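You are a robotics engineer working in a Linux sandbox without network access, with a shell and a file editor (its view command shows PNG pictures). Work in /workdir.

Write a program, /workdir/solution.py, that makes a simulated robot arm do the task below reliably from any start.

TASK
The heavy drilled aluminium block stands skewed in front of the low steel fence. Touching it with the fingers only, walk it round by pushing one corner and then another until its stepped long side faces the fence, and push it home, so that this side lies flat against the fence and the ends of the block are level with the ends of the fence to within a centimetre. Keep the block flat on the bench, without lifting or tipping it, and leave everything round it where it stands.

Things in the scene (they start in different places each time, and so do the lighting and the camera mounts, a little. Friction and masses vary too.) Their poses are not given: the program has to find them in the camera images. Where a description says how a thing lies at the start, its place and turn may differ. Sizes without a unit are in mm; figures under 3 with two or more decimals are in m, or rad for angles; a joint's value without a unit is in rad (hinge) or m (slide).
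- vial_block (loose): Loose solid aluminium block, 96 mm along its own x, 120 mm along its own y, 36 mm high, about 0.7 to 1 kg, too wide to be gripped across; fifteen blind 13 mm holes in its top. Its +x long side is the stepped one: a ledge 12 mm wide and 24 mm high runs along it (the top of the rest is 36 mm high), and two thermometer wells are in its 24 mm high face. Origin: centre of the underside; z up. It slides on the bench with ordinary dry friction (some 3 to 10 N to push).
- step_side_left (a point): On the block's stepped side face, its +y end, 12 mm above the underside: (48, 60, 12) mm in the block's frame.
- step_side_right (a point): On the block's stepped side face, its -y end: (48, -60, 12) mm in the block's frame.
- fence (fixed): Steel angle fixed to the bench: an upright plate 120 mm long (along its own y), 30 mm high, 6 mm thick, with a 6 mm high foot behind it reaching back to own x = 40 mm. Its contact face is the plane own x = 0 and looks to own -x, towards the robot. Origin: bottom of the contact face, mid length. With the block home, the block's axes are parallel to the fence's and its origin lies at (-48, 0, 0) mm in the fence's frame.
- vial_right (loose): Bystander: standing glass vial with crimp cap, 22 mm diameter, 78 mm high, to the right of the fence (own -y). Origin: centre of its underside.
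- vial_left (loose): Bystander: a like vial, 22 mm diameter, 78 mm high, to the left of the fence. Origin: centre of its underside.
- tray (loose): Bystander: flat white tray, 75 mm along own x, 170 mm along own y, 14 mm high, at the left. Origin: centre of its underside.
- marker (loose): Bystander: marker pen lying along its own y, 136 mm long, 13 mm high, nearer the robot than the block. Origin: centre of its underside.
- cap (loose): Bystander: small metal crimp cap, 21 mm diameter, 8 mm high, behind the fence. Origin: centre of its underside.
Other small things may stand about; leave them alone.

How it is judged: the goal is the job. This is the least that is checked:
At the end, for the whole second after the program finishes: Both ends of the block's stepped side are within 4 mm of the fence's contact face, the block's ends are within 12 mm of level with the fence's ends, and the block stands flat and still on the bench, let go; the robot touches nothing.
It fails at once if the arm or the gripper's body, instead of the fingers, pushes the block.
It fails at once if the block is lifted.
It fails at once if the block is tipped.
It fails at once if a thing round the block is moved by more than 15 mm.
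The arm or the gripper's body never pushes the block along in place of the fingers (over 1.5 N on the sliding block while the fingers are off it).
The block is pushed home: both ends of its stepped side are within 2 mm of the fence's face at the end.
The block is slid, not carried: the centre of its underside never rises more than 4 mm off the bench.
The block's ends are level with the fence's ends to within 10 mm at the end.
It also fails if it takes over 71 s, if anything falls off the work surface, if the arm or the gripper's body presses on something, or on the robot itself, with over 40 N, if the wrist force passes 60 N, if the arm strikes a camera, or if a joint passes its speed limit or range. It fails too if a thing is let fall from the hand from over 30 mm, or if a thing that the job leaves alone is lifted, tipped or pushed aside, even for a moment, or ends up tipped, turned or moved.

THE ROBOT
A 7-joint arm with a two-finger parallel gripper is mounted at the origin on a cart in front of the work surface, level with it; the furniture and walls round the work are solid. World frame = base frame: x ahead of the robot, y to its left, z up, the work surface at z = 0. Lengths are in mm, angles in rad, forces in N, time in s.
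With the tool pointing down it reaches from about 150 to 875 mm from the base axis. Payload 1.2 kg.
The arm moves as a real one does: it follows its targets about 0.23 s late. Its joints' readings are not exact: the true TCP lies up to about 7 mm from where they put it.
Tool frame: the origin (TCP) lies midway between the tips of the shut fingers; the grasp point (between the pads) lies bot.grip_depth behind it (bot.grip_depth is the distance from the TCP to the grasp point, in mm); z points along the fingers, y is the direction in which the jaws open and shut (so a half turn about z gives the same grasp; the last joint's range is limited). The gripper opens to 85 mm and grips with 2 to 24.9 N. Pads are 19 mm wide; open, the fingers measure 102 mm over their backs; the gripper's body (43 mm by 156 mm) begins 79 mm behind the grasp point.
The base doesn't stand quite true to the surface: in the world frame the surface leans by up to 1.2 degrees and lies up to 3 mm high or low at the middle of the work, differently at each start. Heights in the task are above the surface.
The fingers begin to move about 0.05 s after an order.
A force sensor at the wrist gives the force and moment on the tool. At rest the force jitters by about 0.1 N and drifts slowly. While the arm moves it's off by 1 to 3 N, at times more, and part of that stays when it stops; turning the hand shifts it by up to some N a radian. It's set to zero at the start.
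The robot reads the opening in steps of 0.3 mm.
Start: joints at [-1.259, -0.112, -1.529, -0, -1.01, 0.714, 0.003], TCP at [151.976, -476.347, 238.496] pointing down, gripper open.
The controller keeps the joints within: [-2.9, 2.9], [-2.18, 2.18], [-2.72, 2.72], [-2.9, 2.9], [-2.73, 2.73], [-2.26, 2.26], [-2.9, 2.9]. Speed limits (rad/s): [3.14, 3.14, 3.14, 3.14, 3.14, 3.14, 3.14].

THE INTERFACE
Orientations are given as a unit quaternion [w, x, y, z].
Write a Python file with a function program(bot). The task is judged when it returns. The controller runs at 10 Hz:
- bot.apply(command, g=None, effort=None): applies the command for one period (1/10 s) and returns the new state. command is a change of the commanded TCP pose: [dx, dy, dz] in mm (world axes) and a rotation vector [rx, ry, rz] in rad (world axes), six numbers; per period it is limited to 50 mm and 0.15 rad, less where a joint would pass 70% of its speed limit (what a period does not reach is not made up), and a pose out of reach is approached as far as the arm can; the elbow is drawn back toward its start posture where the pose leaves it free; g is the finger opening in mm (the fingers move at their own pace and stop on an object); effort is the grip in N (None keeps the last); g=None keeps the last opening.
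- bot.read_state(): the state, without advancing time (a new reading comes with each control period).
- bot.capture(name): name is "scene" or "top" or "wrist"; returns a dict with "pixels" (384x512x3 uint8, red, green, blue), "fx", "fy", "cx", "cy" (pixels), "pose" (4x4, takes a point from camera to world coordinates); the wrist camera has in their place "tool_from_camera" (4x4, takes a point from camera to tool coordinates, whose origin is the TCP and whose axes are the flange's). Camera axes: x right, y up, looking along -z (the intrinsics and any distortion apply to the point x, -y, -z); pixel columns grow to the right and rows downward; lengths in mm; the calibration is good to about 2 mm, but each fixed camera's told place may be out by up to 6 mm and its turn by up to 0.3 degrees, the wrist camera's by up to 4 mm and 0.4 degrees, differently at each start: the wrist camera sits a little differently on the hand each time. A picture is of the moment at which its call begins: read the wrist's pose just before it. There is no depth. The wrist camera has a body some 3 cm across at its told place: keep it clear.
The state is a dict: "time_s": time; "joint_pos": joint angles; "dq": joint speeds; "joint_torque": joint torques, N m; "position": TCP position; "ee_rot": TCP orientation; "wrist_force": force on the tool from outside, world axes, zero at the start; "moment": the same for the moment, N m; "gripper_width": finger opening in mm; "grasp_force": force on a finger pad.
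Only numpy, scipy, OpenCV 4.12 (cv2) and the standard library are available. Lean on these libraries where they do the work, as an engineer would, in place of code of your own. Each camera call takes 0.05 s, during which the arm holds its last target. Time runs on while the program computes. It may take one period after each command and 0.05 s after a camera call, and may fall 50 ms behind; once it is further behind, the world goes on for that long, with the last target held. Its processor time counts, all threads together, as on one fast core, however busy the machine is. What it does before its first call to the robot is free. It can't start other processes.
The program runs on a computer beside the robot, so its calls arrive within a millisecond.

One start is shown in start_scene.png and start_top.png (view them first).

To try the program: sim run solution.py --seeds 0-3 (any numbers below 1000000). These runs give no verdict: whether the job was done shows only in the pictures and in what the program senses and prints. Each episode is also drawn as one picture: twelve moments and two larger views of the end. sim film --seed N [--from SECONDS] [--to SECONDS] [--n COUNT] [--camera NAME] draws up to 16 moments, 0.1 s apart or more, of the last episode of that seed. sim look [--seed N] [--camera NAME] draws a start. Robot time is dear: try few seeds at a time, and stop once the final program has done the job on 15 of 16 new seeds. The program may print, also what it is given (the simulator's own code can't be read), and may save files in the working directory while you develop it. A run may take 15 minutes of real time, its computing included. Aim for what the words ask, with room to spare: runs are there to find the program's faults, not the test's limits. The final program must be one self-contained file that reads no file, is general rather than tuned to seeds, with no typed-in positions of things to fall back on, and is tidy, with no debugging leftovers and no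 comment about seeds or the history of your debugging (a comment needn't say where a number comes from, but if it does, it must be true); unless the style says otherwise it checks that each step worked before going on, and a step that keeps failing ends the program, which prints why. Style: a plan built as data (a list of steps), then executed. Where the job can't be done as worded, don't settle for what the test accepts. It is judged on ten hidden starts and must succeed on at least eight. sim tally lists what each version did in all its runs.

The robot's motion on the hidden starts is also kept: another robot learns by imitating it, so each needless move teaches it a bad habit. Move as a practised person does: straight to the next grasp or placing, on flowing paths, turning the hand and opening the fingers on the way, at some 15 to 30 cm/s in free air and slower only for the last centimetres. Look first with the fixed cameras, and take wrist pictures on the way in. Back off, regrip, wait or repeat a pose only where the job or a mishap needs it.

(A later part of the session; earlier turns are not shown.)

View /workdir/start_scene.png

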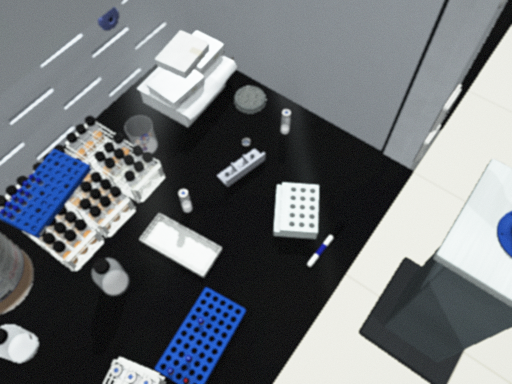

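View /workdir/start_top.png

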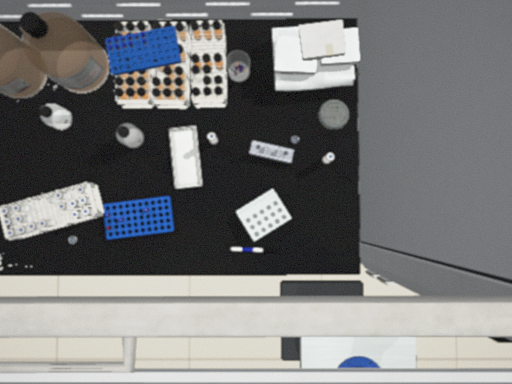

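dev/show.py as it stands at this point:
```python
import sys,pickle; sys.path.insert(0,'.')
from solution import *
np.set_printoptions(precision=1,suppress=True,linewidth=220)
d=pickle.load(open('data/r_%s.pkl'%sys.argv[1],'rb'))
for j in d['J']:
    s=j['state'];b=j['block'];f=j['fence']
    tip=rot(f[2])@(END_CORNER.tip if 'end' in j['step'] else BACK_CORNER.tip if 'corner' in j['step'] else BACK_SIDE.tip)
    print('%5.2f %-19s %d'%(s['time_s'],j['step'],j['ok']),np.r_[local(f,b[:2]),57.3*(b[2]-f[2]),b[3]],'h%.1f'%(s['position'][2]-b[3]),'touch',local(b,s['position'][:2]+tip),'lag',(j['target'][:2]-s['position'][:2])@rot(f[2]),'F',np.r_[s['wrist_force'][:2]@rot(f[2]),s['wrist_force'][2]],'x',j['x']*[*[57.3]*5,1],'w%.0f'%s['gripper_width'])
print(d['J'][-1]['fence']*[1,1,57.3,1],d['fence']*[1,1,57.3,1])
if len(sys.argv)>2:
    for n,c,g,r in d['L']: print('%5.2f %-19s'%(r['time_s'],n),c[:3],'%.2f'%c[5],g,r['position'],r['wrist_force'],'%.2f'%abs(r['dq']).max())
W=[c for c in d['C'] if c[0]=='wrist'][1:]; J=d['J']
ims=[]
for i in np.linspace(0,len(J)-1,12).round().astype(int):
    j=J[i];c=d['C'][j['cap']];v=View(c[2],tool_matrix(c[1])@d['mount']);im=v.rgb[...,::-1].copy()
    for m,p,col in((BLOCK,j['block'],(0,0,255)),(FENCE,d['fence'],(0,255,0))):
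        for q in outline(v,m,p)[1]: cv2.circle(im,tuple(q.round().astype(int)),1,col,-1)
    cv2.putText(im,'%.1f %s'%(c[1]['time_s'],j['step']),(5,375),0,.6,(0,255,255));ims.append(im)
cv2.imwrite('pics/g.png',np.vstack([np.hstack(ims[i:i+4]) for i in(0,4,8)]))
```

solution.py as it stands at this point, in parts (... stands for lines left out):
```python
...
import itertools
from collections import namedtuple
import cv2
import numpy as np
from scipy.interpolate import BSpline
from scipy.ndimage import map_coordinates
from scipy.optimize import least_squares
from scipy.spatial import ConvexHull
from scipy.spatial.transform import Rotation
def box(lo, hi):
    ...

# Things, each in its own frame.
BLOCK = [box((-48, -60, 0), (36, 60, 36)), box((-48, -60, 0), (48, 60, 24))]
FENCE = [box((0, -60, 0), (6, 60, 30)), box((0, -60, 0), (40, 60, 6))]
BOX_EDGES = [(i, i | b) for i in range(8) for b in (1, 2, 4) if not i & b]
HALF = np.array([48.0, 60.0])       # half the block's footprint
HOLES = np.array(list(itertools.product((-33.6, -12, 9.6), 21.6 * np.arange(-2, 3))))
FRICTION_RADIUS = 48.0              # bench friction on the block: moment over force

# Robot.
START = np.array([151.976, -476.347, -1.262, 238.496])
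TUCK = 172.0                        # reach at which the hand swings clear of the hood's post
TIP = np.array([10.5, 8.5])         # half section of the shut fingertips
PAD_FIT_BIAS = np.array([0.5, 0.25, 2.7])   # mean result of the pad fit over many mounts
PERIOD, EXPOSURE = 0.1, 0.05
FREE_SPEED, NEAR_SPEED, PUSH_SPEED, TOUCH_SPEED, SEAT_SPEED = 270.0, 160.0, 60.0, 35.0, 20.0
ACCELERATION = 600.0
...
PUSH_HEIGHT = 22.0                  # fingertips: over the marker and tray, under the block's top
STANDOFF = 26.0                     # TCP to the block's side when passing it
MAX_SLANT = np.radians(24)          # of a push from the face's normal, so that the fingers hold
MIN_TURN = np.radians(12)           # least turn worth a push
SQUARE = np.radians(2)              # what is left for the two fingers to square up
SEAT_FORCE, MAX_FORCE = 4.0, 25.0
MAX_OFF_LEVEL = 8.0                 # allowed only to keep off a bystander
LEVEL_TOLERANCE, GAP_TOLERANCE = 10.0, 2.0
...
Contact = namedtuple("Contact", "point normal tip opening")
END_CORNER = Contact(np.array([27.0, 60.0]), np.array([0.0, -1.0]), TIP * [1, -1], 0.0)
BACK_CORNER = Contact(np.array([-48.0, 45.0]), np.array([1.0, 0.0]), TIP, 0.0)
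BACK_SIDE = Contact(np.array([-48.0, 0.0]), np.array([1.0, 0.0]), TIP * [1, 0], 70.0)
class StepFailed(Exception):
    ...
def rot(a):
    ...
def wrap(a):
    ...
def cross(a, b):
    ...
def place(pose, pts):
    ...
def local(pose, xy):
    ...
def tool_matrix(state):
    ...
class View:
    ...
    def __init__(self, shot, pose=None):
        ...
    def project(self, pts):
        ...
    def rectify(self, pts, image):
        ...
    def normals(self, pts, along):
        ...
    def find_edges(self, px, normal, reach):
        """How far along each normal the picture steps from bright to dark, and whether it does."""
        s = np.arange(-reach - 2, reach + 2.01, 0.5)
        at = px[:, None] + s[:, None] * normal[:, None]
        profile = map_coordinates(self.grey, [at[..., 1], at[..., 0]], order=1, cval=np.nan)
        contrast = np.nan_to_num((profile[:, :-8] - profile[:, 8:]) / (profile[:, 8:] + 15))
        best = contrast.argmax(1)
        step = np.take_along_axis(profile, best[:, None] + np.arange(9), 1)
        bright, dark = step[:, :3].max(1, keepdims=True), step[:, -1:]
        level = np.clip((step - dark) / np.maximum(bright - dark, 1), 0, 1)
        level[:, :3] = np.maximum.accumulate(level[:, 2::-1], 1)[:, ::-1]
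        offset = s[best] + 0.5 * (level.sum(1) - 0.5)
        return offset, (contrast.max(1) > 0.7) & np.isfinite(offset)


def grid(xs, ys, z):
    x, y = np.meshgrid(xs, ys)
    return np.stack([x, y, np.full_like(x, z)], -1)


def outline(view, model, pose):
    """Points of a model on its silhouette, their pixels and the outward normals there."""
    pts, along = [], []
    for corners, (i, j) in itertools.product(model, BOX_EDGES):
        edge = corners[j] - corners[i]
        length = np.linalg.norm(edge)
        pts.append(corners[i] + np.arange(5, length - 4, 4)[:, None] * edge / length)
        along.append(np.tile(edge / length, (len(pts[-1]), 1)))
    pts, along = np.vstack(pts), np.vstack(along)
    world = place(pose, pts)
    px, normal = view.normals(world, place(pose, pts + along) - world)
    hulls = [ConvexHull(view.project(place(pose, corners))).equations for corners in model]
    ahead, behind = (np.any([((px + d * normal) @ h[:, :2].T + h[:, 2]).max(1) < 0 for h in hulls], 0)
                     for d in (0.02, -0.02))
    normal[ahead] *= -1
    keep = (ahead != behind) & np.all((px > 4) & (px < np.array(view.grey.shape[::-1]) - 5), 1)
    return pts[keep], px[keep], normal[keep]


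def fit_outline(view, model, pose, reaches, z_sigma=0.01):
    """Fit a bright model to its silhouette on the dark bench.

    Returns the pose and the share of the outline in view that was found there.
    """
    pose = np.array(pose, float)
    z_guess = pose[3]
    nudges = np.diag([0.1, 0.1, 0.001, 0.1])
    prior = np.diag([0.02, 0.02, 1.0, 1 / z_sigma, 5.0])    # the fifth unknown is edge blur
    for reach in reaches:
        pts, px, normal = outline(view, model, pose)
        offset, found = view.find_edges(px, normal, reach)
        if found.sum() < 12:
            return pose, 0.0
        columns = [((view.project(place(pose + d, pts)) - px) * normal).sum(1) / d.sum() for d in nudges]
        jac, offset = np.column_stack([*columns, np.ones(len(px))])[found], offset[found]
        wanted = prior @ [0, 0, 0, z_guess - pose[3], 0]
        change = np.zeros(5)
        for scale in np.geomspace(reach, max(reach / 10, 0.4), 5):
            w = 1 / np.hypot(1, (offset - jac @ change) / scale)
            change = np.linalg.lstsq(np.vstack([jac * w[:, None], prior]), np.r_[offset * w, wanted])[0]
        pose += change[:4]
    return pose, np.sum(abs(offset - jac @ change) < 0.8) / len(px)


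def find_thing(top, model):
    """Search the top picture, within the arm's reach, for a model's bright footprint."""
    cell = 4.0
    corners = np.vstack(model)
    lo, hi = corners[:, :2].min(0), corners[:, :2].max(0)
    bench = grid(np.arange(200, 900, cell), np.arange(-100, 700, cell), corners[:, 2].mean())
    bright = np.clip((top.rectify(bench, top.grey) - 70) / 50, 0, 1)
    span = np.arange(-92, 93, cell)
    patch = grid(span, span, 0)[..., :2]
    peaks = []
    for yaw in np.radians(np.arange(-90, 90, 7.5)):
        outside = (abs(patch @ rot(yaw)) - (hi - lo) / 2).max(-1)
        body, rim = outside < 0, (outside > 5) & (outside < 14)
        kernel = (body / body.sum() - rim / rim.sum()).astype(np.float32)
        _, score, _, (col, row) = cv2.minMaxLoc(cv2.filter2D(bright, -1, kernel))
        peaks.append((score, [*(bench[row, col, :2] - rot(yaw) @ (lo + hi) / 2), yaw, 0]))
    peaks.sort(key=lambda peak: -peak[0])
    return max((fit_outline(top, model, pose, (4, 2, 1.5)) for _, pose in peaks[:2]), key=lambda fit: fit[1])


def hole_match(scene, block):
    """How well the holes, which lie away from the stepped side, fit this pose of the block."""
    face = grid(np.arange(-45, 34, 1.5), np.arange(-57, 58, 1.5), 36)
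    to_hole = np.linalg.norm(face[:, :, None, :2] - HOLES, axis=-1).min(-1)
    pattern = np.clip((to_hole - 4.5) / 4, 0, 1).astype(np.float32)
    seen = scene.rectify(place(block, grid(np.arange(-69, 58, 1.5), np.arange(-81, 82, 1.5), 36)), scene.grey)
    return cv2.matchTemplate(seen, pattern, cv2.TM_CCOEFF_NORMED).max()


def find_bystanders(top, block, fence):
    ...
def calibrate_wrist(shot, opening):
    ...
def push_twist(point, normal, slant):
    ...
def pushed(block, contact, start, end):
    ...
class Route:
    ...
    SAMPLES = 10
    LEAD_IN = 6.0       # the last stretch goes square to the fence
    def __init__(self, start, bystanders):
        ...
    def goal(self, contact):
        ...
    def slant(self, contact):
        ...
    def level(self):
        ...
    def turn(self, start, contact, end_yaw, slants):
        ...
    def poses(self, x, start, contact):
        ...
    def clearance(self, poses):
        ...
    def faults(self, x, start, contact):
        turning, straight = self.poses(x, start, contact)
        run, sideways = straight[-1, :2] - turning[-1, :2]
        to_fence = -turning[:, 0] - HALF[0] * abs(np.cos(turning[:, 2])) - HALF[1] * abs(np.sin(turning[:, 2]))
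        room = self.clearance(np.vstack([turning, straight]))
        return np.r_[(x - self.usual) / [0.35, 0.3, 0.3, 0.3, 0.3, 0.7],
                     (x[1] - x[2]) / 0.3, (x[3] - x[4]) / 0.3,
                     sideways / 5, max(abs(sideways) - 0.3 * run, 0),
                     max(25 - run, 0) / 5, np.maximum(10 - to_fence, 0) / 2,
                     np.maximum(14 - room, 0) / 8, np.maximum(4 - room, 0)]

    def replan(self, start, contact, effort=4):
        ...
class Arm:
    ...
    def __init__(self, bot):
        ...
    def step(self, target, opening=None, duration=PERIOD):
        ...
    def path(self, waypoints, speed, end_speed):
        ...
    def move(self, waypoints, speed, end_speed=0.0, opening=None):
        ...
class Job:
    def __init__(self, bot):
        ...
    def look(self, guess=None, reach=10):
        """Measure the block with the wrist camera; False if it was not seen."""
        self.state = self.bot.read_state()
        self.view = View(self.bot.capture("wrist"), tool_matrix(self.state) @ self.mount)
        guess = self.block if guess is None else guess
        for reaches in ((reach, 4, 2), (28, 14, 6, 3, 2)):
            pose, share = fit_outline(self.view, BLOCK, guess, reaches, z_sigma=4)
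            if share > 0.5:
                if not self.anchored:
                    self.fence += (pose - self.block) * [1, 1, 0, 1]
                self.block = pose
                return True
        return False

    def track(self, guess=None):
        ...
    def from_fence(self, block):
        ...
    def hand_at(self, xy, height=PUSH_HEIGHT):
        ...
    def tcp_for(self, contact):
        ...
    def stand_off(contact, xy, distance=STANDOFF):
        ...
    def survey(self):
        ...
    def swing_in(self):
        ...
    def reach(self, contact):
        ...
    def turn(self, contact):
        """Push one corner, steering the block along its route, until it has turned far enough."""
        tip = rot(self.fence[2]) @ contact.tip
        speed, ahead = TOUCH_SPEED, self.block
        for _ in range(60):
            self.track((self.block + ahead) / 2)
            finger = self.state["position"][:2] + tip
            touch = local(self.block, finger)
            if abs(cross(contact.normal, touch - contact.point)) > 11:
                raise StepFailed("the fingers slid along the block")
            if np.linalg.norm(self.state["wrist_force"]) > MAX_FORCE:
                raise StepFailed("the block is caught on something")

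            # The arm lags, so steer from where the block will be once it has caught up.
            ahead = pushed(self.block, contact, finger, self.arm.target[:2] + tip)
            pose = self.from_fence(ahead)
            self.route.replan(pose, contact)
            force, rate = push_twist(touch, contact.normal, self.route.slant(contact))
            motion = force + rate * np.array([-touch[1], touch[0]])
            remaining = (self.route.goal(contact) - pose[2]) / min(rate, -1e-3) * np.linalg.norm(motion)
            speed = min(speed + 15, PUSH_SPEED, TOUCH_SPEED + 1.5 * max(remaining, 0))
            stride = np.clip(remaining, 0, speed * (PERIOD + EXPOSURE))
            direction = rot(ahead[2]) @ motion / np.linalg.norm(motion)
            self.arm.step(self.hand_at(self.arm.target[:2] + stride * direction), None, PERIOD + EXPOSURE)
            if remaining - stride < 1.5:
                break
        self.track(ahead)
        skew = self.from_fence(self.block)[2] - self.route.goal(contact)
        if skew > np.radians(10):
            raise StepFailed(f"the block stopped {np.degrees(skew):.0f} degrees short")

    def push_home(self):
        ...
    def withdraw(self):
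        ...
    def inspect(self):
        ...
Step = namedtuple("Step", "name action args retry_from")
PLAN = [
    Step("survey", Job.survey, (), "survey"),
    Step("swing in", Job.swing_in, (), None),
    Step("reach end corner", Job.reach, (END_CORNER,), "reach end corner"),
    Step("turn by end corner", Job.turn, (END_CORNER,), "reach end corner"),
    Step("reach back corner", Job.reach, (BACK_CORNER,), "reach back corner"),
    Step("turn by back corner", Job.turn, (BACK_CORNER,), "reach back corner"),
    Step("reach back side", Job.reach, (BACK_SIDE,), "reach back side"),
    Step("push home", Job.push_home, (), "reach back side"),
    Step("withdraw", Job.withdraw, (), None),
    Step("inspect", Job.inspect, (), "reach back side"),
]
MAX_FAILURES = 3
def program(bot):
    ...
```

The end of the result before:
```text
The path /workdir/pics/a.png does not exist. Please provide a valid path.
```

```bash
cd /workdir; python3 dev/show.py 498591; python3 dev/show.py 441581 | tail -12;  python3 dev/show.py 441581 all | grep -A3 -B3 withdraw; python3 dev/show.py 463067; cp pics/g.png pics/g16.png; python3 dev/show.py 451821 | head -12
```

View /workdir/pics/g16.png

```text
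 3.55 reach end corner    1 [-154.3   33.9   84.1    6.1] h129.0 touch [-42.1 138.2] lag [32.9 27.4] F [-0.  -0.7  0.3] x [22.2  6.2  4.3  8.8  8.8  0. ] w1
 4.20 reach end corner    1 [-154.3   33.9   84.1    4.9] h65.1 touch [19.8 84.5] lag [10.7  5.3] F [0.3 0.  0.3] x [22.2  6.2  4.3  8.8  8.8  0. ] w1
 4.65 turn by end corner  1 [-154.4   33.8   84.1    4.2] h26.6 touch [27.  71.1] lag [11.1 -1.1] F [0.1 0.4 0.3] x [22.2  6.2  4.3  8.8  8.8  0. ] w1
 4.80 turn by end corner  1 [-154.4   33.8   84.1    4.1] h21.4 touch [25.  66.5] lag [12.9  5.7] F [0.1 0.5 0. ] x [21.5  7.   4.9  9.   8.9  0. ] w1
 4.95 turn by end corner  1 [-154.2   33.6   83.9    3.8] h21.6 touch [26.7 59.5] lag [13.4  9.1] F [-1.6  0.7  0.7] x [21.5  6.8  4.9  9.   8.9  0. ] w1
 5.10 turn by end corner  1 [-150.5   34.8   78.2    3.6] h21.8 touch [27.1 59.4] lag [14.5  4.9] F [-1.1  1.2 -1.4] x [22.5  4.5  3.7  7.9  7.9  0. ] w1
 5.25 turn by end corner  1 [-145.8   33.9   73.7    3.4] h22.0 touch [27.4 59.5] lag [15.3  3.8] F [-1.2  0.4 -0.7] x [23.2  3.9  3.2  8.2  8.1  0. ] w1
 5.40 turn by end corner  1 [-140.2   32.4   68.8    3.3] h22.1 touch [27.5 59.5] lag [14.8  2.3] F [-0.8  0.5 -1. ] x [23.6  3.4  3.1  7.8  7.8  0. ] w1
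 5.55 turn by end corner  1 [-134.8   30.9   64.1    3.4] h21.9 touch [27.2 59.4] lag [14.4  1.2] F [-0.3  0.8 -1. ] x [23.   3.8  3.6  7.8  7.7  0. ] w1
 5.70 turn by end corner  1 [-129.9   28.7   59.5    3.3] h22.0 touch [27.2 59.4] lag [14.3  0.3] F [-0.9  0.3 -1.1] x [22.2  4.2  4.   7.8  7.7  0. ] w1
 5.85 turn by end corner  1 [-125.2   26.2   54.9    3.3] h22.1 touch [27.2 59.4] lag [14.2 -0.6] F [-0.7  0.3 -1.2] x [21.4  4.7  4.6  7.7  7.7  0. ] w1
 6.00 turn by end corner  1 [-120.7   23.4   50.3    3.3] h22.2 touch [27.2 59.4] lag [14.  -1.6] F [-1.3  1.  -1.1] x [20.7  5.4  5.3  7.7  7.7  0. ] w1
 6.15 turn by end corner  1 [-116.7   20.4   45.6    3.2] h22.3 touch [27.2 59.5] lag [13.8 -2.5] F [-0.9  0.9 -1.2] x [19.9  6.1  6.   7.7  7.6  0. ] w1
 6.30 turn by end corner  1 [-112.8   17.2   41.     3.1] h22.4 touch [27.3 59.5] lag [13.6 -3.6] F [-0.3  0.8 -0.6] x [19.1  6.9  6.9  7.7  7.6  0. ] w1
 6.45 turn by end corner  1 [-109.2   13.9   36.3    3.1] h22.3 touch [27.3 59.5] lag [13.4 -4.5] F [-0.9  0.8 -0.7] x [18.5  7.8  7.8  7.6  7.6  0. ] w1
 6.60 turn by end corner  1 [-105.8   10.5   31.6    3.1] h22.3 touch [27.3 59.5] lag [13.  -5.4] F [-0.1  0.7 -0.6] x [17.9  8.8  8.8  7.6  7.6  0. ] w1
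 6.75 turn by end corner  1 [-102.8    6.8   26.9    3.1] h22.3 touch [27.3 59.6] lag [12.2 -6.1] F [-0.5  1.1 -0.8] x [17.3  9.7  9.7  7.6  7.5  0. ] w1
 6.90 turn by end corner  1 [-100.2    3.1   22.3    3.1] h22.2 touch [27.3 59.6] lag [ 9.7 -5.7] F [-0.4  1.  -1. ] x [16.9 10.7 10.7  7.6  7.5  0. ] w1
 7.85 reach back corner   1 [-98.2  -0.7  17.7   3.7] h22.6 touch [-39.5  90.7] lag [-20.  -22.7] F [0.2 0.2 0.2] x [16.9 10.7 10.7  7.6  7.5  0. ] w1
 8.30 turn by back corner 1 [-98.1  -1.1  17.7   3.9] h21.5 touch [-59.8  56.5] lag [14.6 -7. ] F [ 0.8 -0.2  0.5] x [16.9 10.7 10.7  7.6  7.5  0. ] w1
 8.65 reach back corner   1 [-97.9  -1.2  17.6   3.8] h21.7 touch [-47.9  45.4] lag [-7.7 -2.7] F [ 0.4  0.3 -0.1] x [16.9 10.7 10.7  7.6  7.5  0. ] w1
 9.10 turn by back corner 1 [-98.   -1.2  17.7   3.9] h22.3 touch [-57.5  44.9] lag [9.1 3. ] F [ 0.4 -0.1  0.7] x [16.9 10.7 10.7  7.6  7.5  0. ] w1
 9.25 turn by back corner 1 [-98.   -1.2  17.7   3.9] h21.0 touch [-54.4  45.9] lag [11.1  7.1] F [ 0.7  0.4 -0. ] x [41.6 11.5 11.5  6.8  6.7  0. ] w1
 9.40 turn by back corner 1 [-97.8  -1.1  17.6   3.8] h21.7 touch [-47.3  47.1] lag [10.5 10.3] F [ 0.5 -0.4  0.1] x [41.8 11.5 11.5  7.5  7.4  0. ] w1
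 9.55 turn by back corner 1 [-94.5  -0.1  13.1   3.8] h21.7 touch [-47.4  47.1] lag [11.  10.1] F [-0.5 -0.  -0.3] x [41.8 11.5 11.5  7.3  7.3  0.1] w1
 9.70 turn by back corner 1 [-91.9   1.7   7.8   3.7] h21.7 touch [-47.4  47.2] lag [9.4 6.4] F [-1.  -0.5  0.4] x [41.8 11.5 11.5  8.1  8.1  0.1] w1
10.15 reach back side     1 [-89.1   3.    2.7   3.7] h23.6 touch [-51.   37.1] lag [-16.2 -15.4] F [1.7 0.7 0. ] x [41.8 11.5 11.5  8.1  8.1  0.1] w15
10.60 push home           1 [-89.    2.6   2.7   3.7] h21.9 touch [-60.5   6.2] lag [12.8 -5.2] F [ 0.1 -0.3  0. ] x [41.8 11.5 11.5  8.1  8.1  0.1] w69
10.75 push home           1 [-88.9   2.5   2.7   3.7] h21.2 touch [-52.6  -2.3] lag [11.9  3.9] F [ 0.5 -0.7  0.1] x [41.8 11.5 11.5  8.1  8.1  0.1] w70
10.90 push home           1 [-88.6   2.7   2.3   3.5] h21.7 touch [-49.1  -0.5] lag [17.1 -1.1] F [-3.3 -1.1  2.7] x [41.8 11.5 11.5  8.1  8.1  0.1] w70
11.05 push home           1 [-81.2   3.1   0.6   3.6] h21.6 touch [-47.7  -0.5] lag [17.4 -3.7] F [-2.6  0.5  0.8] x [41.8 11.5 11.5  8.1  8.1  0.1] w70
11.20 push home           1 [-70.6   1.6   0.5   3.5] h21.6 touch [-47.6  -0.5] lag [15.6 -2.1] F [-1.2  0.9 -0.3] x [41.8 11.5 11.5  8.1  8.1  0.1] w70
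11.35 push home           1 [-61.3   0.1   0.3   3.4] h21.6 touch [-47.6  -0.5] lag [12.  -0.4] F [-2.1  0.3 -0.1] x [41.8 11.5 11.5  8.1  8.1  0.1] w70
11.50 push home           1 [-53.7  -0.5   0.2   3.4] h21.6 touch [-47.6  -0.4] lag [7.9 0.3] F [-1.3  0.2 -1.3] x [41.8 11.5 11.5  8.1  8.1  0.1] w70
11.65 push home           1 [-48.9  -0.7   0.2   3.3] h21.6 touch [-47.5  -0.4] lag [5.9 0.5] F [-1.3 -0.5 -1.2] x [41.8 11.5 11.5  8.1  8.1  0.1] w70
11.80 push home           1 [-48.5  -0.8   0.3   3.2] h21.8 touch [-47.4  -0.5] lag [8.4 0.7] F [-5.1 -0.3  1.7] x [41.8 11.5 11.5  8.1  8.1  0.1] w70
11.95 push home           1 [-48.5  -0.8   0.3   3.1] h21.9 touch [-47.4  -0.6] lag [11.4  0.7] F [-8.5 -0.3  4.4] x [41.8 11.5 11.5  8.1  8.1  0.1] w70
13.50 inspect             1 [-47.6  -0.7   0.3   5.3] h140.3 touch [-65.1   0.9] lag [ 0.8 -0.9] F [ 0.3 -0.1 -0. ] x [41.8 11.5 11.5  8.1  8.1  0.1] w70
[610.7 234.3   4.2   4.9] [610.6 233.9   4.6   5. ]
10.05 push home           1 [-105.8   -5.     2.6    6.4] h21.3 touch [-52.1   0.1] lag [11.2  2.7] F [0.1 0.  0. ] x [44.6 11.5 11.5  9.7  9.7 -0.1] w70
10.20 push home           1 [-105.4   -4.8    2.     6.4] h21.0 touch [-49.5  -2.4] lag [17.1  4.8] F [-2.2 -1.5  1.4] x [44.6 11.5 11.5  9.7  9.7 -0.1] w70
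10.35 push home           1 [-99.2  -2.9  -0.2   6.4] h21.0 touch [-48.1  -2.1] lag [18.7  0.7] F [-3.  -0.8  0.5] x [44.6 11.5 11.5  9.7  9.7 -0.1] w70
10.50 push home           1 [-88.   -1.5  -0.    6.5] h21.1 touch [-48.   -2.1] lag [16.4  0.1] F [-2.1  0.2 -0.6] x [44.6 11.5 11.5  9.7  9.7 -0.1] w70
10.65 push home           1 [-78.1  -1.3   0.2   6.7] h21.1 touch [-48.   -2.1] lag [15.5  0.7] F [-2.4 -0.1 -1.1] x [44.6 11.5 11.5  9.7  9.7 -0.1] w70
10.80 push home           1 [-68.3  -1.1   0.1   6.8] h21.2 touch [-48.  -2.] lag [14.2  0.7] F [-1.9  0.1 -2. ] x [44.6 11.5 11.5  9.7  9.7 -0.1] w70
10.95 push home           1 [-59.4  -0.9   0.1   6.9] h21.2 touch [-48.  -2.] lag [10.6  0.7] F [-1.8  0.3 -1.9] x [44.6 11.5 11.5  9.7  9.7 -0.1] w70
11.10 push home           1 [-52.5  -0.7   0.1   6.9] h21.6 touch [-47.9  -2. ] lag [6.9 0.5] F [-2.1  0.1 -1.7] x [44.6 11.5 11.5  9.7  9.7 -0.1] w70
11.25 push home           1 [-49.9  -0.7  -0.2   6.3] h22.3 touch [-47.5  -2. ] lag [6.8 0.2] F [-4.4  1.1 -1.3] x [44.6 11.5 11.5  9.7  9.7 -0.1] w70
11.40 push home           1 [-49.9  -0.7  -0.1   6.3] h22.3 touch [-47.4  -2. ] lag [9.8 0.2] F [-7.8  0.7  1.1] x [44.6 11.5 11.5  9.7  9.7 -0.1] w70
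12.95 inspect             1 [-49.1  -0.7  -0.    8.2] h140.8 touch [-63.2  -3.2] lag [-1.1  1.6] F [-0.  -0.2  0.4] x [44.6 11.5 11.5  9.7  9.7 -0.1] w70
[587.3 246.1 -13.3   6.6] [586.9 245.6 -13.7   8.4]
11.10 push home           [ 3.2 -0.7  0.1] 0.00 None [478.7 268.8  28.5] [-2.   0.6 -1.7] 0.07
11.25 push home           [ 2.9 -0.7  0. ] 0.00 None [481.8 268.4  28.6] [-4.   2.1 -1.3] 0.05
11.40 push home           [ 2.9 -0.7 -0.6] 0.00 None [481.8 268.3  28.6] [-7.4  2.5  1.1] 0.04
11.55 withdraw            [-2.6  0.6 -0. ] 0.00 None [481.8 268.3  28.5] [-10.2   3.3   3.7] 0.02
11.65 withdraw            [-7.6  1.8 -0. ] 0.00 None [481.8 268.3  28.5] [-10.2   3.    3.8] 0.00
11.75 withdraw            [-12.1   2.9  -0. ] -0.00 None [481.7 268.4  28.6] [-7.3  0.6  0.4] 0.08
11.85 withdraw            [-9.3  2.2 -0. ] 0.00 None [481.9 269.   28.8] [-1.3 -0.2 -0.6] 0.15
11.95 withdraw            [-5.1  1.2  1.6] 0.00 None [480.5 270.9  31.1] [0.7 1.2 0.4] 0.18
12.05 withdraw            [-3.2  0.8  7.3] 0.00 None [467.6 271.   31. ] [-0.2 -0.   0.3] 0.17
12.15 withdraw            [-0.7  0.2 13.2] -0.00 None [459.3 274.9  33.3] [ 0.2  0.4 -0.5] 0.14
12.25 withdraw            [ 1.8 -0.4 18.4] 0.00 None [454.3 277.   39.9] [-0.5  0.2  0.4] 0.15
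12.35 withdraw            [ 3.2 -0.8 23.3] 0.00 None [450.  275.2  49.8] [-0.2  0.1 -0.2] 0.33
12.45 withdraw            [ 3.6 -0.9 23. ] -0.00 None [451.5 275.7  67.4] [ 0.6  0.3 -0.4] 0.28
12.55 withdraw            [ 3.  -0.7 18. ] 0.00 None [456.1 276.4  89.3] [ 0.7 -0.4  0. ] 0.33
12.65 withdraw            [ 2.2 -0.5 12.8] -0.00 None [459.6 275.8 110.2] [ 0.2  0.5 -0. ] 0.31
12.75 withdraw            [ 1.3 -0.3  7.7] -0.00 None [462.4 274.5 127.8] [0.4 0.2 0.5] 0.26
12.85 withdraw            [ 0.5 -0.1  2.7] 0.00 None [464.8 272.8 140.8] [0.1 0.7 0. ] 0.19
12.95 inspect             [0. 0. 0.] 0.00 None [466.9 270.5 149. ] [-0.1 -0.2  0.4] 0.10
 3.75 reach end corner    1 [-151.2  -33.2   84.4    8.3] h121.8 touch [-63.3 118.4] lag [25.5 38.6] F [ 0.8  0.5 -0.1] x [44.4 18.6 13.4 24.  24.  -5.5] w1
 4.40 reach end corner    1 [-151.2  -33.2   84.3    7.8] h65.0 touch [16.7 82.5] lag [9.  8.6] F [ 0.1  0.3 -0.2] x [44.4 18.6 13.4 24.  24.  -5.5] w1
 4.85 turn by end corner  1 [-151.2  -33.1   84.3    7.4] h26.6 touch [27.1 70.9] lag [10.8 -1.3] F [1.1 0.2 0. ] x [44.4 18.6 13.4 24.  24.  -5.5] w1
 5.00 turn by end corner  1 [-151.1  -33.1   84.3    7.3] h21.1 touch [24. 66.] lag [11.5  7.6] F [ 0.4 -0.1 -0.5] x [44.4 19.2 13.9 24.  24.  -5.5] w1
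 5.15 turn by end corner  1 [-150.2  -33.5   83.9    7.1] h21.0 touch [25.6 59.5] lag [10.7 12.3] F [-0.3 -0.5  0.5] x [44.2 19.1 13.9 24.  24.  -5.5] w1
 5.30 turn by end corner  1 [-147.5  -31.5   78.4    7. ] h21.5 touch [26.4 59.4] lag [12.5  8.3] F [ 0.3 -0.1 -0.5] x [44.4 13.6 10.7 23.2 24.  -5.4] w1
 5.45 turn by end corner  1 [-145.5  -31.2   74.7    6.6] h22.2 touch [29.7 59.4] lag [15.6  4.5] F [-1.3  0.6 -0.6] x [45.2 11.4  9.6 24.  24.  -5.5] w1
 5.60 turn by end corner  1 [-140.7  -32.3   69.4    6.2] h22.7 touch [30.2 59.6] lag [15.   3.3] F [-0.7  0.4 -1.2] x [46.5 12.1 10.5 24.  24.  -5.5] w1
 5.75 turn by end corner  0 [-140.7  -32.3   69.4    6.2] h22.7 touch [36.  51.7] lag [14.4  2.6] F [-0.5  0.9 -0.7] x [46.4 12.  10.4 24.  24.  -5.5] w1
 5.80 turn by end corner  0 [-140.7  -32.3   69.4    6.2] h22.6 touch [37.5 49.2] lag [11.6  2. ] F [-1.1  0.7 -0.4] x [46.4 12.  10.4 24.  24.  -5.5] w1
 6.25 reach end corner    1 [-134.3  -38.1   56.4    0.9] h27.7 touch [36.8 57.2] lag [-27.3   6.8] F [ 0.8 -0.2  0. ] x [46.4 12.  10.4 24.  24.  -5.5] w1
 6.70 turn by end corner  1 [-132.2  -37.3   56.5    2.7] h23.1 touch [24.5 78.3] lag [14.7 -8.8] F [ 0.5  0.2 -0.3] x [46.4 12.  10.4 24.  24.  -5.5] w1
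 6.85 turn by end corner  0 [-132.2  -37.3   56.5    2.7] h20.6 touch [24.2 66.9] lag [12.6 -0.6] F [ 0.5  0.2 -0.3] x [46.4 10.3  9.9 24.  24.  -5.3] w1
 6.90 turn by end corner  0 [-132.2  -37.3   56.5    2.7] h20.1 touch [23.4 63.2] lag [10.   2.1] F [ 0.7  0.2 -0.1] x [46.4 10.3  9.9 24.  24.  -5.3] w1
 7.15 reach end corner    0 [-132.2  -37.3   56.5    2.7] h21.3 touch [29.  57.4] lag [-6.5  6.1] F [ 0.8  0.5 -0.4] x [46.4 10.3  9.9 24.  24.  -5.3] w1
 7.20 reach end corner    0 [-132.2  -37.3   56.5    2.7] h21.7 touch [30.7 57.5] lag [-7.5  4.6] F [ 0.6  0.1 -0.2] x [46.4 10.3  9.9 24.  24.  -5.3] w1
 7.45 reach end corner    0 [-132.2  -37.3   56.5    2.7] h21.8 touch [30.8 66.4] lag [-6.7  3.8] F [0.6 0.2 0.1] x [46.4 10.3  9.9 24.  24.  -5.3] w1
 7.50 reach end corner    0 [-132.2  -37.3   56.5    2.7] h21.7 touch [31.3 68.3] lag [-5.4  2.3] F [ 0.4  0.3 -0.1] x [46.4 10.3  9.9 24.  24.  -5.3] w1
 7.55 reach end corner    0 [-132.2  -37.3   56.5    2.7] h22.0 touch [31.8 70. ] lag [-4.2  1. ] F [ 0.3 -0.1 -0.1] x [46.4 10.3  9.9 24.  24.  -5.3] w1
 7.60 reach end corner    0 [-132.2  -37.3   56.5    2.7] h22.4 touch [32.2 71.6] lag [-3.1 -0.3] F [ 0.5 -0.1  0.4] x [46.4 10.3  9.9 24.  24.  -5.3] w1
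[613.1 343.7  -4.2   7.8] [613.1 343.7  -4.2   7.8]
 3.75 reach end corner    0 [-162.1   29.2   49.2    0. ] h129.4 touch [-61.6  43.7] lag [19.1 44.2] F [ 0.5  0.7 -0.2] x [14.   8.   7.2  8.1  8.1  0. ] w1
 4.40 reach end corner    1 [-162.1   29.2   49.1    0.8] h66.6 touch [ 6.9 69.3] lag [2.9 9.5] F [0.9 0.6 0.1] x [14.   8.   7.2  8.1  8.1  0. ] w1
 4.85 turn by end corner  1 [-162.2   28.8   49.1    0.2] h25.4 touch [22.3 71.3] lag [11.7 -3.5] F [0.7 0.3 0.1] x [14.   8.   7.2  8.1  8.1  0. ] w1
 5.00 turn by end corner  1 [-161.8   28.7   49.1    0.6] h21.0 touch [23.2 66.5] lag [14.5 -0.9] F [ 0.5 -0.7 -0.1] x [14.   8.4  7.6  8.2  8.1  0. ] w1
 5.15 turn by end corner  1 [-161.8   28.7   49.     0.3] h21.3 touch [27.4 59.4] lag [15.3 -0.4] F [-2.2  1.7  0.1] x [14.   7.7  7.5  8.2  8.2  0. ] w1
 5.30 turn by end corner  1 [-158.2   27.3   45.1    0.5] h21.2 touch [27.4 59.4] lag [16.4 -2.8] F [-0.5  0.4 -0.6] x [14.   6.2  6.2  8.   8.   0. ] w1
 5.45 turn by end corner  1 [-154.    24.6   39.1    0.6] h21.4 touch [27.5 59.5] lag [14.1 -5.1] F [-0.1  0.8 -0.8] x [14.   6.1  6.1  7.9  7.9  0. ] w1
 5.60 turn by end corner  1 [-150.4   20.5   34.2    0.7] h21.6 touch [27.5 59.5] lag [13.3 -5.7] F [-0.2  0.6 -0.8] x [14.   5.8  5.8  7.7  7.7  0. ] w1
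 5.75 turn by end corner  1 [-147.    16.3   29.5    0.8] h21.8 touch [27.5 59.6] lag [12.5 -6.5] F [ 0.   0.5 -0.8] x [14.   5.5  5.5  7.3  7.3  0. ] w1
 5.90 turn by end corner  1 [-144.2   12.    24.9    0.7] h21.9 touch [27.6 59.6] lag [12.  -7.3] F [ 0.3  0.9 -0.7] x [14.   6.2  6.2  6.8  6.7  0. ] w1
 6.05 turn by end corner  1 [-141.7    7.7   20.3    0.8] h22.0 touch [27.5 59.7] lag [10.1 -6.8] F [ 0.   0.8 -1.1] x [14.   8.6  8.6  6.1  6.   0.1] w1
 7.10 reach back corner   1 [-140.7    1.8   14.3    3.7] h19.8 touch [-48.9  89.1] lag [-13.6 -20. ] F [ 0.1 -0.4  0.3] x [14.   8.6  8.6  6.1  6.   0.1] w1
```

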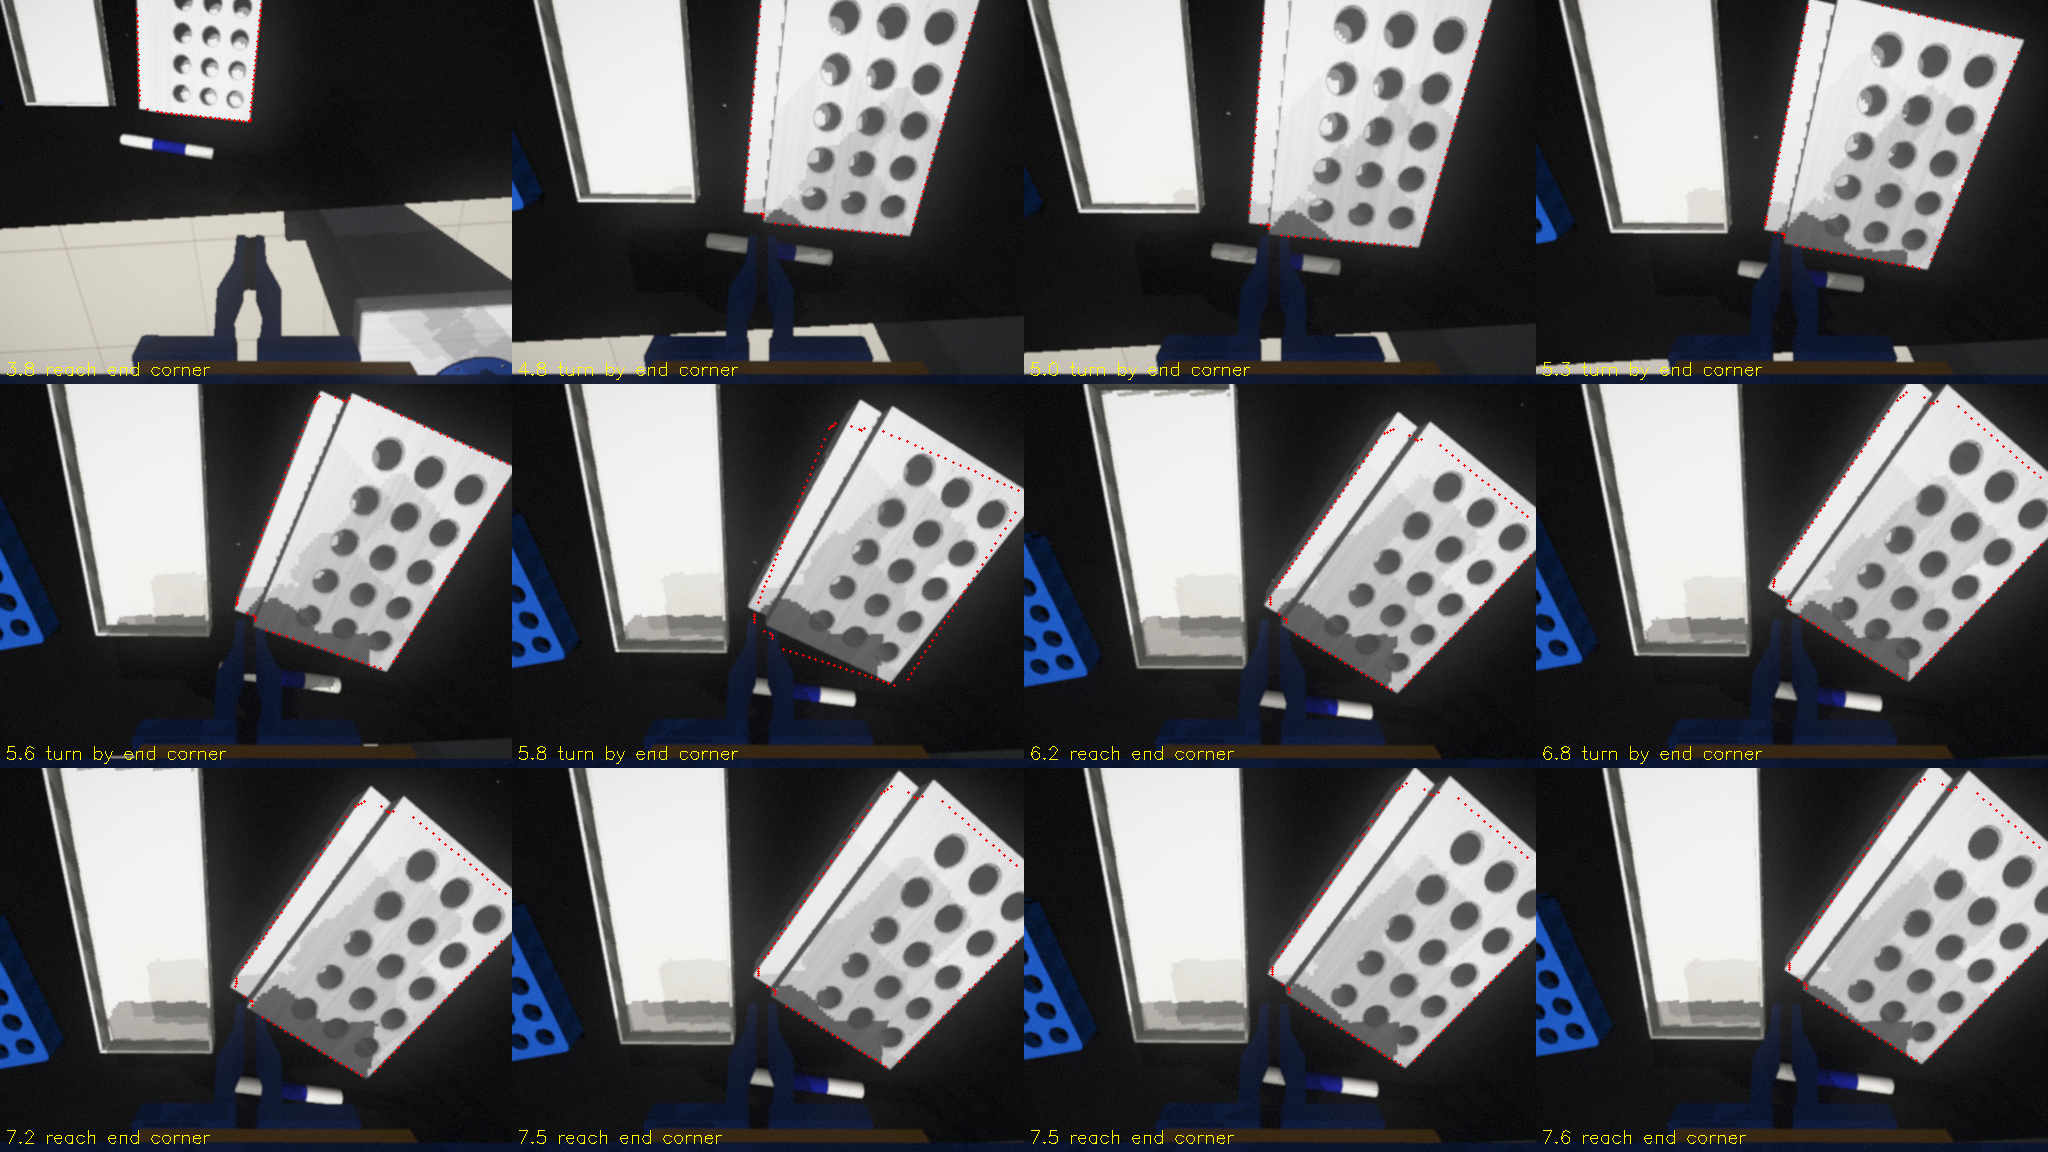

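```bash
cd /workdir; python3 - <<'E'
s=open('solution.py').read()
def rep(a,b):
    global s
    assert s.count(a)==1,a
    s=s.replace(a,b)
a=s.index('def outline(view');b=s.index('def find_thing')
s=s[:a]+'''def outline(view, model, pose):
    """Points of a model on its silhouette, their pixels and the outward normals there."""
    pts, along = [], []
    for corners, (i, j) in itertools.product(model, BOX_EDGES):
        edge = corners[j] - corners[i]
        length = np.linalg.norm(edge)
        pts.append(corners[i] + np.arange(5, length - 4, 4)[:, None] * edge / length)
        along.append(np.tile(edge / length, (len(pts[-1]), 1)))
    pts, along = np.vstack(pts), np.vstack(along)
    world = place(pose, pts)
    px, normal = view.normals(world, place(pose, pts + along) - world)
    hulls = [ConvexHull(view.project(place(pose, corners))).equations for corners in model]
    ahead, behind = (np.any([((px + d * normal) @ h[:, :2].T + h[:, 2]).max(1) < 0 for h in hulls], 0)
                     for d in (0.02, -0.02))
    normal[ahead] *= -1
    keep = (ahead != behind) & np.all((px > 4) & (px < np.array(view.grey.shape[::-1]) - 5), 1)
    return pts[keep], px[keep], normal[keep]


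def block_edges(view, pose, reach):
    """The edges of the block that can be trusted from close by, as outline() gives them.

    A side in shadow looks like bench, so its foot counts only where its top is beyond the
    search's reach. The rims of the holes count once the reach is too short to mix them up.
    """
    pts, px, normal = outline(view, BLOCK, pose)
    side_width = ((px - view.project(place(pose, pts + [0, 0, 24]))) * normal).sum(1)
    keep = (pts[:, 2] >= 24) | ((pts[:, 2] == 0) & (side_width > reach + 4))
    edges = pts[keep], px[keep], normal[keep]
    if reach > 6:
        return edges
    angle = np.tile(np.arange(8) * np.pi / 4, len(HOLES))
    radial = np.column_stack([np.cos(angle), np.sin(angle), 0 * angle])
    rims = np.column_stack([HOLES.repeat(8, 0), np.full(len(angle), 36)]) + HOLE_RADIUS * radial
    world = place(pose, rims)
    px, normal = view.normals(world, place(pose, rims + np.cross(radial, [0, 0, 1])) - world)
    normal *= np.sign(((view.project(place(pose, rims - radial)) - px) * normal).sum(1))[:, None]
    return [np.vstack(pair) for pair in zip(edges, (rims, px, normal))]


def fit(view, model, pose, reaches, z_sigma=0.01, edges=None):
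    """Fit a bright model to its edges on the dark bench, searching ever fewer pixels for them.

    Returns the pose and the share of the model's upper outline in view that is found there.
    """
    pose = np.array(pose, float)
    z_guess = pose[3]
    nudges = np.diag([0.1, 0.1, 0.001, 0.1])
    prior = np.diag([0.02, 0.02, 1.0, 1 / z_sigma, 5.0])    # the fifth unknown is edge blur
    for reach in reaches:
        pts, px, normal = edges(view, pose, reach) if edges else outline(view, model, pose)
        offset, found = view.find_edges(px, normal, reach)
        if found.sum() < 12:
            return pose, 0.0
        columns = [((view.project(place(pose + d, pts)) - px) * normal).sum(1) / d.sum() for d in nudges]
        jac, offset = np.column_stack([*columns, np.ones(len(px))])[found], offset[found]
        wanted = prior @ [0, 0, 0, z_guess - pose[3], 0]
        change = np.zeros(5)
        for scale in np.geomspace(reach, max(reach / 10, 0.4), 5):
            w = 1 / np.hypot(1, (offset - jac @ change) / scale)
            change = np.linalg.lstsq(np.vstack([jac * w[:, None], prior]), np.r_[offset * w, wanted])[0]
        pose += change[:4]
    pts, px, normal = outline(view, model, pose)
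    upper = pts[:, 2] > 0
    offset, found = view.find_edges(px[upper], normal[upper], 2)
    return pose, np.sum(found & (abs(offset - change[4]) < 1)) / max(upper.sum(), 30)


'''+s[b:]
s=s.replace('fit_outline(','fit(').replace("key=lambda fit: fit[1]","key=lambda found: found[1]")
rep("FRICTION_RADIUS = 48.0","HOLE_RADIUS = 6.5\nFRICTION_RADIUS = 48.0")
rep("contrast.max(1) > 0.7","contrast.max(1) > 0.4")
rep('''        for reaches in ((reach, 4, 2), (28, 14, 6, 3, 2)):
            pose, share = fit(self.view, BLOCK, guess, reaches, z_sigma=4)
            if share > 0.5:''','''        for reaches in ((reach, 5, 3, 2), (28, 14, 8, 5, 3, 2)):
            pose, share = fit(self.view, BLOCK, guess, reaches, 0.3 if self.anchored else 2.0, block_edges)
            if share > 0.55:''')
rep('''            touch = local(self.block, finger)
            if abs(cross(contact.normal, touch - contact.point)) > 11:
''','''            astray = local(self.block, finger) - contact.point
            slip = cross(contact.normal, astray) if astray @ contact.normal > -2 else 0.0
            if abs(slip) > 8:
''')
rep('''            force, rate = push_twist(touch, contact.normal, self.route.slant(contact))
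''','''            touch = local(ahead, self.arm.target[:2] + tip)
            slant = min(self.route.slant(contact), MAX_SLANT - 0.06 * max(slip - 2, 0))
            force, rate = push_twist(touch, contact.normal, slant)
''')
rep("np.maximum(4 - room, 0)]","np.maximum(4 - room, 0) * 3]")
open('solution.py','w').write(s)
E
sed -i 's/^    for n,c in((.turn by end corner.*/&\n        if not any(j["step"]==n for j in J): continue/' dev/audit.py
cat > dev/replay.py <<'E'
import sys,pickle,glob,time; sys.path.insert(0,'.')
from solution import *
np.set_printoptions(precision=1,suppress=True,linewidth=250)
rng=np.random.default_rng(0)
for fn in sorted(glob.glob('data/r_*.pkl')):
    d=pickle.load(open(fn,'rb')); S=[];Z=[];E=[];T=[]; z=None
    for i,j in enumerate(d['J']):
        c=d['C'][j['cap']];v=View(c[2],tool_matrix(c[1])@d['mount'])
        if not j['ok']: j['block']=last if i else j['block']
        g=j['block'].copy()
        p,s=max((fit(v,BLOCK,g,r,2,block_edges) for r in((10,5,3,2),(28,14,8,5,3,2))),key=lambda a:a[1]); last=p
        t=time.process_time()
        g=p+rng.normal(size=4)*([6,6,.015,5] if i==0 else [3,3,.04,.5])
        for r in(((24 if i==0 else 10),5,3,2),(28,14,8,5,3,2)):
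            q,s2=fit(v,BLOCK,g,r,2 if i<2 else .3,block_edges)
            if s2>.55:break
        T.append(time.process_time()-t)
        S.append(s);Z.append(p[3]);E.append(abs((q-p)*[1,1,57,1]).max() if s2>.55 else -1)
    print(fn,'tmax %.3f'%max(T));print(' S',(np.array(S)*100).astype(int));print(' Z',np.array(Z));print(' E',np.array(E))
E
OMP_NUM_THREADS=1 python3 dev/replay.py; OMP_NUM_THREADS=1 python3 dev/t5.py | awk '{print $1,$(NF-3),$(NF-2),$(NF-1),$NF}' | paste - - - -;  OMP_NUM_THREADS=1 python3 dev/t5.py | grep 463067
```

```text
data/r_441581.pkl tmax 0.012
 S [100 100 100  97  98  98  96  95  91  88  92  92  97  89  80  76  79  85  96  97  96  97  95  96  96  89  96  97  92  90  90  95  96  97  89  87  94]
 Z [9.7 7.2 6.2 6.1 6.  6.  5.9 5.7 5.6 5.6 5.7 5.8 5.7 6.6 6.7 6.6 6.6 6.7 6.7 6.8 6.8 6.8 6.8 6.7 6.8 7.1 6.9 6.9 7.  7.  7.2 7.3 7.4 7.5 6.9 6.9 9. ]
 E [0.1 0.  0.  0.2 0.2 0.1 0.2 0.  0.1 0.4 0.2 0.4 0.3 0.1 0.2 0.2 0.4 0.2 0.3 0.4 0.2 0.2 0.3 0.2 0.3 0.2 0.1 0.  0.1 0.2 0.3 0.  0.  0.2 0.2 0.1 0. ]
data/r_451821.pkl tmax 0.014
 S [ 52  93  94  94  96  89  96  93  87  87  84  51  95 100  94  85  96  88  96  96  97  96  96  95  94  93  92  93  93  95  83  84  70]
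 Z [2.1 1.1 0.6 0.9 0.7 0.8 0.8 1.  1.  1.  0.9 1.8 2.  1.4 1.7 1.7 2.  1.8 1.6 1.4 1.3 1.5 1.6 1.7 1.8 1.9 2.  2.1 2.2 2.  1.9 1.9 4.3]
 E [0.4 0.  0.5 0.  0.3 0.  0.  0.1 0.1 0.3 0.4 1.  0.1 0.1 0.2 0.5 0.1 0.6 0.2 0.  0.3 0.2 0.2 0.1 0.5 0.  0.2 0.5 0.1 0.  0.3 0.  0.7]
data/r_463067.pkl tmax 0.013
 S [100 100 100 100  88  97  92  87  88  89  92  89  89  86  89  90  91  92  93  95]
 Z [10.   8.9  8.   7.9  7.9  7.7  7.4  7.4  7.4  7.3  7.2  7.3  7.3  7.2  7.1  7.1  7.2  7.1  7.2  7.1]
 E [0.2 0.  0.2 0.1 0.2 1.  0.2 0.1 0.  0.1 0.1 0.  0.3 0.1 0.3 0.  0.  0.3 0.  0.2]
data/r_475073.pkl tmax 0.027
 S [ 58  94  93  91  89  91  93  97  95  98  59  91  87  86  86  86  87  86  89  90  90  91  93  94  97 100  96 100 100  98  98 100  98  98  96  68  67  70]
 Z [8.1 7.  6.4 6.3 6.3 6.4 6.5 6.3 6.3 6.3 6.4 6.2 6.2 6.2 6.2 6.2 6.3 6.4 6.3 6.4 6.5 6.5 6.6 6.7 6.7 6.9 6.5 6.4 6.5 6.5 6.7 6.8 6.9 7.  7.1 7.  6.9 8.3]
 E [ 0.4  0.   0.2  0.2  0.3  0.   0.3  0.1  0.   0.1 -1.   0.3  0.3  0.   0.1  0.1  0.1  0.3  0.3  0.2  0.5  0.   0.1  0.2  0.2  0.3  0.1  0.3  0.4  0.1  0.   0.1  0.   0.6  0.1  0.3  0.1  0.1]
data/r_483548.pkl tmax 0.015
 S [ 63  91  91  90  93  89  66  85  83  96  90  98  98  97 100 100  98  95  97  93  98 100  98 100 100 100 100 100 100 100 100  98 100 100 100  79]
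 Z [9.  4.8 4.9 5.2 4.9 5.  7.3 6.4 6.3 6.  6.  6.  5.9 5.9 5.8 5.8 5.7 5.7 5.5 6.  6.4 5.4 5.5 5.5 5.5 5.6 5.7 5.6 5.6 5.7 5.7 5.7 5.7 5.6 5.6 8.5]
 E [0.9 0.  0.1 0.1 0.1 0.  0.6 0.1 0.  0.1 0.  0.1 0.3 0.1 0.  0.2 0.1 0.  0.1 0.1 0.  0.  0.5 0.1 0.  0.2 0.3 0.2 0.4 0.  0.2 0.  0.1 0.3 0.1 0.1]
data/r_485469.pkl tmax 0.017
 S [100  98 100  95  98  90  92  94  97  97  94  94  93  93  92  87  80  80  86  86  88  88  91  91  97 100  98 100  96  98  96  96  90]
 Z [9.3 6.7 6.  5.8 5.8 5.9 5.8 5.9 5.7 5.5 5.4 5.3 5.3 5.3 5.1 4.9 5.1 6.2 6.5 6.4 6.2 6.  5.9 6.6 6.9 6.8 6.6 6.7 6.7 6.7 6.5 6.5 8.3]
 E [0.4 0.  0.3 0.  0.4 0.1 0.  0.1 0.5 0.1 0.4 0.1 0.2 0.1 0.6 0.3 0.1 0.2 0.1 0.1 0.2 0.5 0.4 0.1 0.2 0.2 0.1 0.  0.1 0.3 0.5 0.3 0.2]
data/r_498591.pkl tmax 0.017
 S [100 100 100 100  98 100  95  95  95  96  97  98  98  98  98  97  97  91 100 100 100  98 100 100 100 100 100 100 100 100 100 100 100 100 100 100 100  78]
 Z [7.2 5.5 4.7 4.5 4.4 4.1 4.  4.  3.9 3.8 3.8 3.8 3.6 3.6 3.5 3.4 3.5 3.5 4.2 4.4 4.4 4.5 4.4 4.4 4.3 4.2 4.3 4.3 4.2 4.1 4.1 4.1 4.  3.9 3.9 3.6 3.6 6.1]
 E [1.3 0.  0.  0.1 0.  0.  0.1 0.  0.2 0.  0.2 0.1 0.  0.  0.2 0.  0.1 0.3 0.2 0.2 0.  0.1 0.1 0.  0.  0.  0.1 0.  0.2 0.1 0.2 0.  0.  0.  0.  0.2 0.2 0.2]
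s00.pkl 0.97 0.57 1.00 1.00	s01.pkl 0.96 0.60 1.00 0.94	s02.pkl 0.96 0.51 1.00 1.00	s03.pkl 0.96 0.54 1.00 1.00
s04.pkl 0.93 0.56 0.97 1.00	s05.pkl 0.95 0.58 0.96 1.00	s06.pkl 0.95 0.56 0.94 0.91	s07.pkl 0.95 0.55 0.95 1.00
s1_428615.pkl 0.94 0.57 1.00 0.90	s1_431597.pkl 0.94 0.53 1.00 1.00	s1_433038.pkl 0.94 0.56 1.00 1.00	s1_441581.pkl 0.96 0.54 1.00 1.00
s1_447839.pkl 0.92 0.56 0.98 1.00	s1_448676.pkl 0.95 0.51 0.97 1.00	s1_450786.pkl 0.96 0.55 0.96 1.00	s1_451821.pkl 0.95 0.56 0.95 1.00
s1_455642.pkl 0.96 0.57 1.00 0.93	s1_458601.pkl 0.92 0.55 1.00 0.89	s1_460062.pkl 0.96 0.57 1.00 1.00	s1_463067.pkl 0.95 0.57 1.00 1.00
s1_466540.pkl 0.96 0.58 1.00 1.00	s1_468396.pkl 0.96 0.58 1.00 1.00	s1_469787.pkl 0.95 0.54 1.00 1.00	s1_475073.pkl 0.59 0.28 1.00 1.00
s1_476081.pkl 0.95 0.57 0.98 1.00	s1_477471.pkl 0.96 0.51 1.00 1.00	s1_483548.pkl 0.92 0.54 0.95 1.00	s1_487775.pkl 0.95 0.55 1.00 1.00
s1_492793.pkl 0.96 0.49 0.98 1.00	s1_498591.pkl 0.94 0.52 1.00 1.00	s1_500917.pkl 0.95 0.57 0.96 0.98	s1_508663.pkl 0.95 0.58 0.96 0.91
[-0. [-0.  0.  0.] [-0. 0. 0.]			
s1_463067.pkl 0.17 0.009 [-151.2  -33.2   84.4] [40.9 20.3 13.4 24.  24.  -8. ] [-95.6 -22.1] clr 24 -0 -8 209 [395.4 288.9] 0.95 0.57 1.00 1.00
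```

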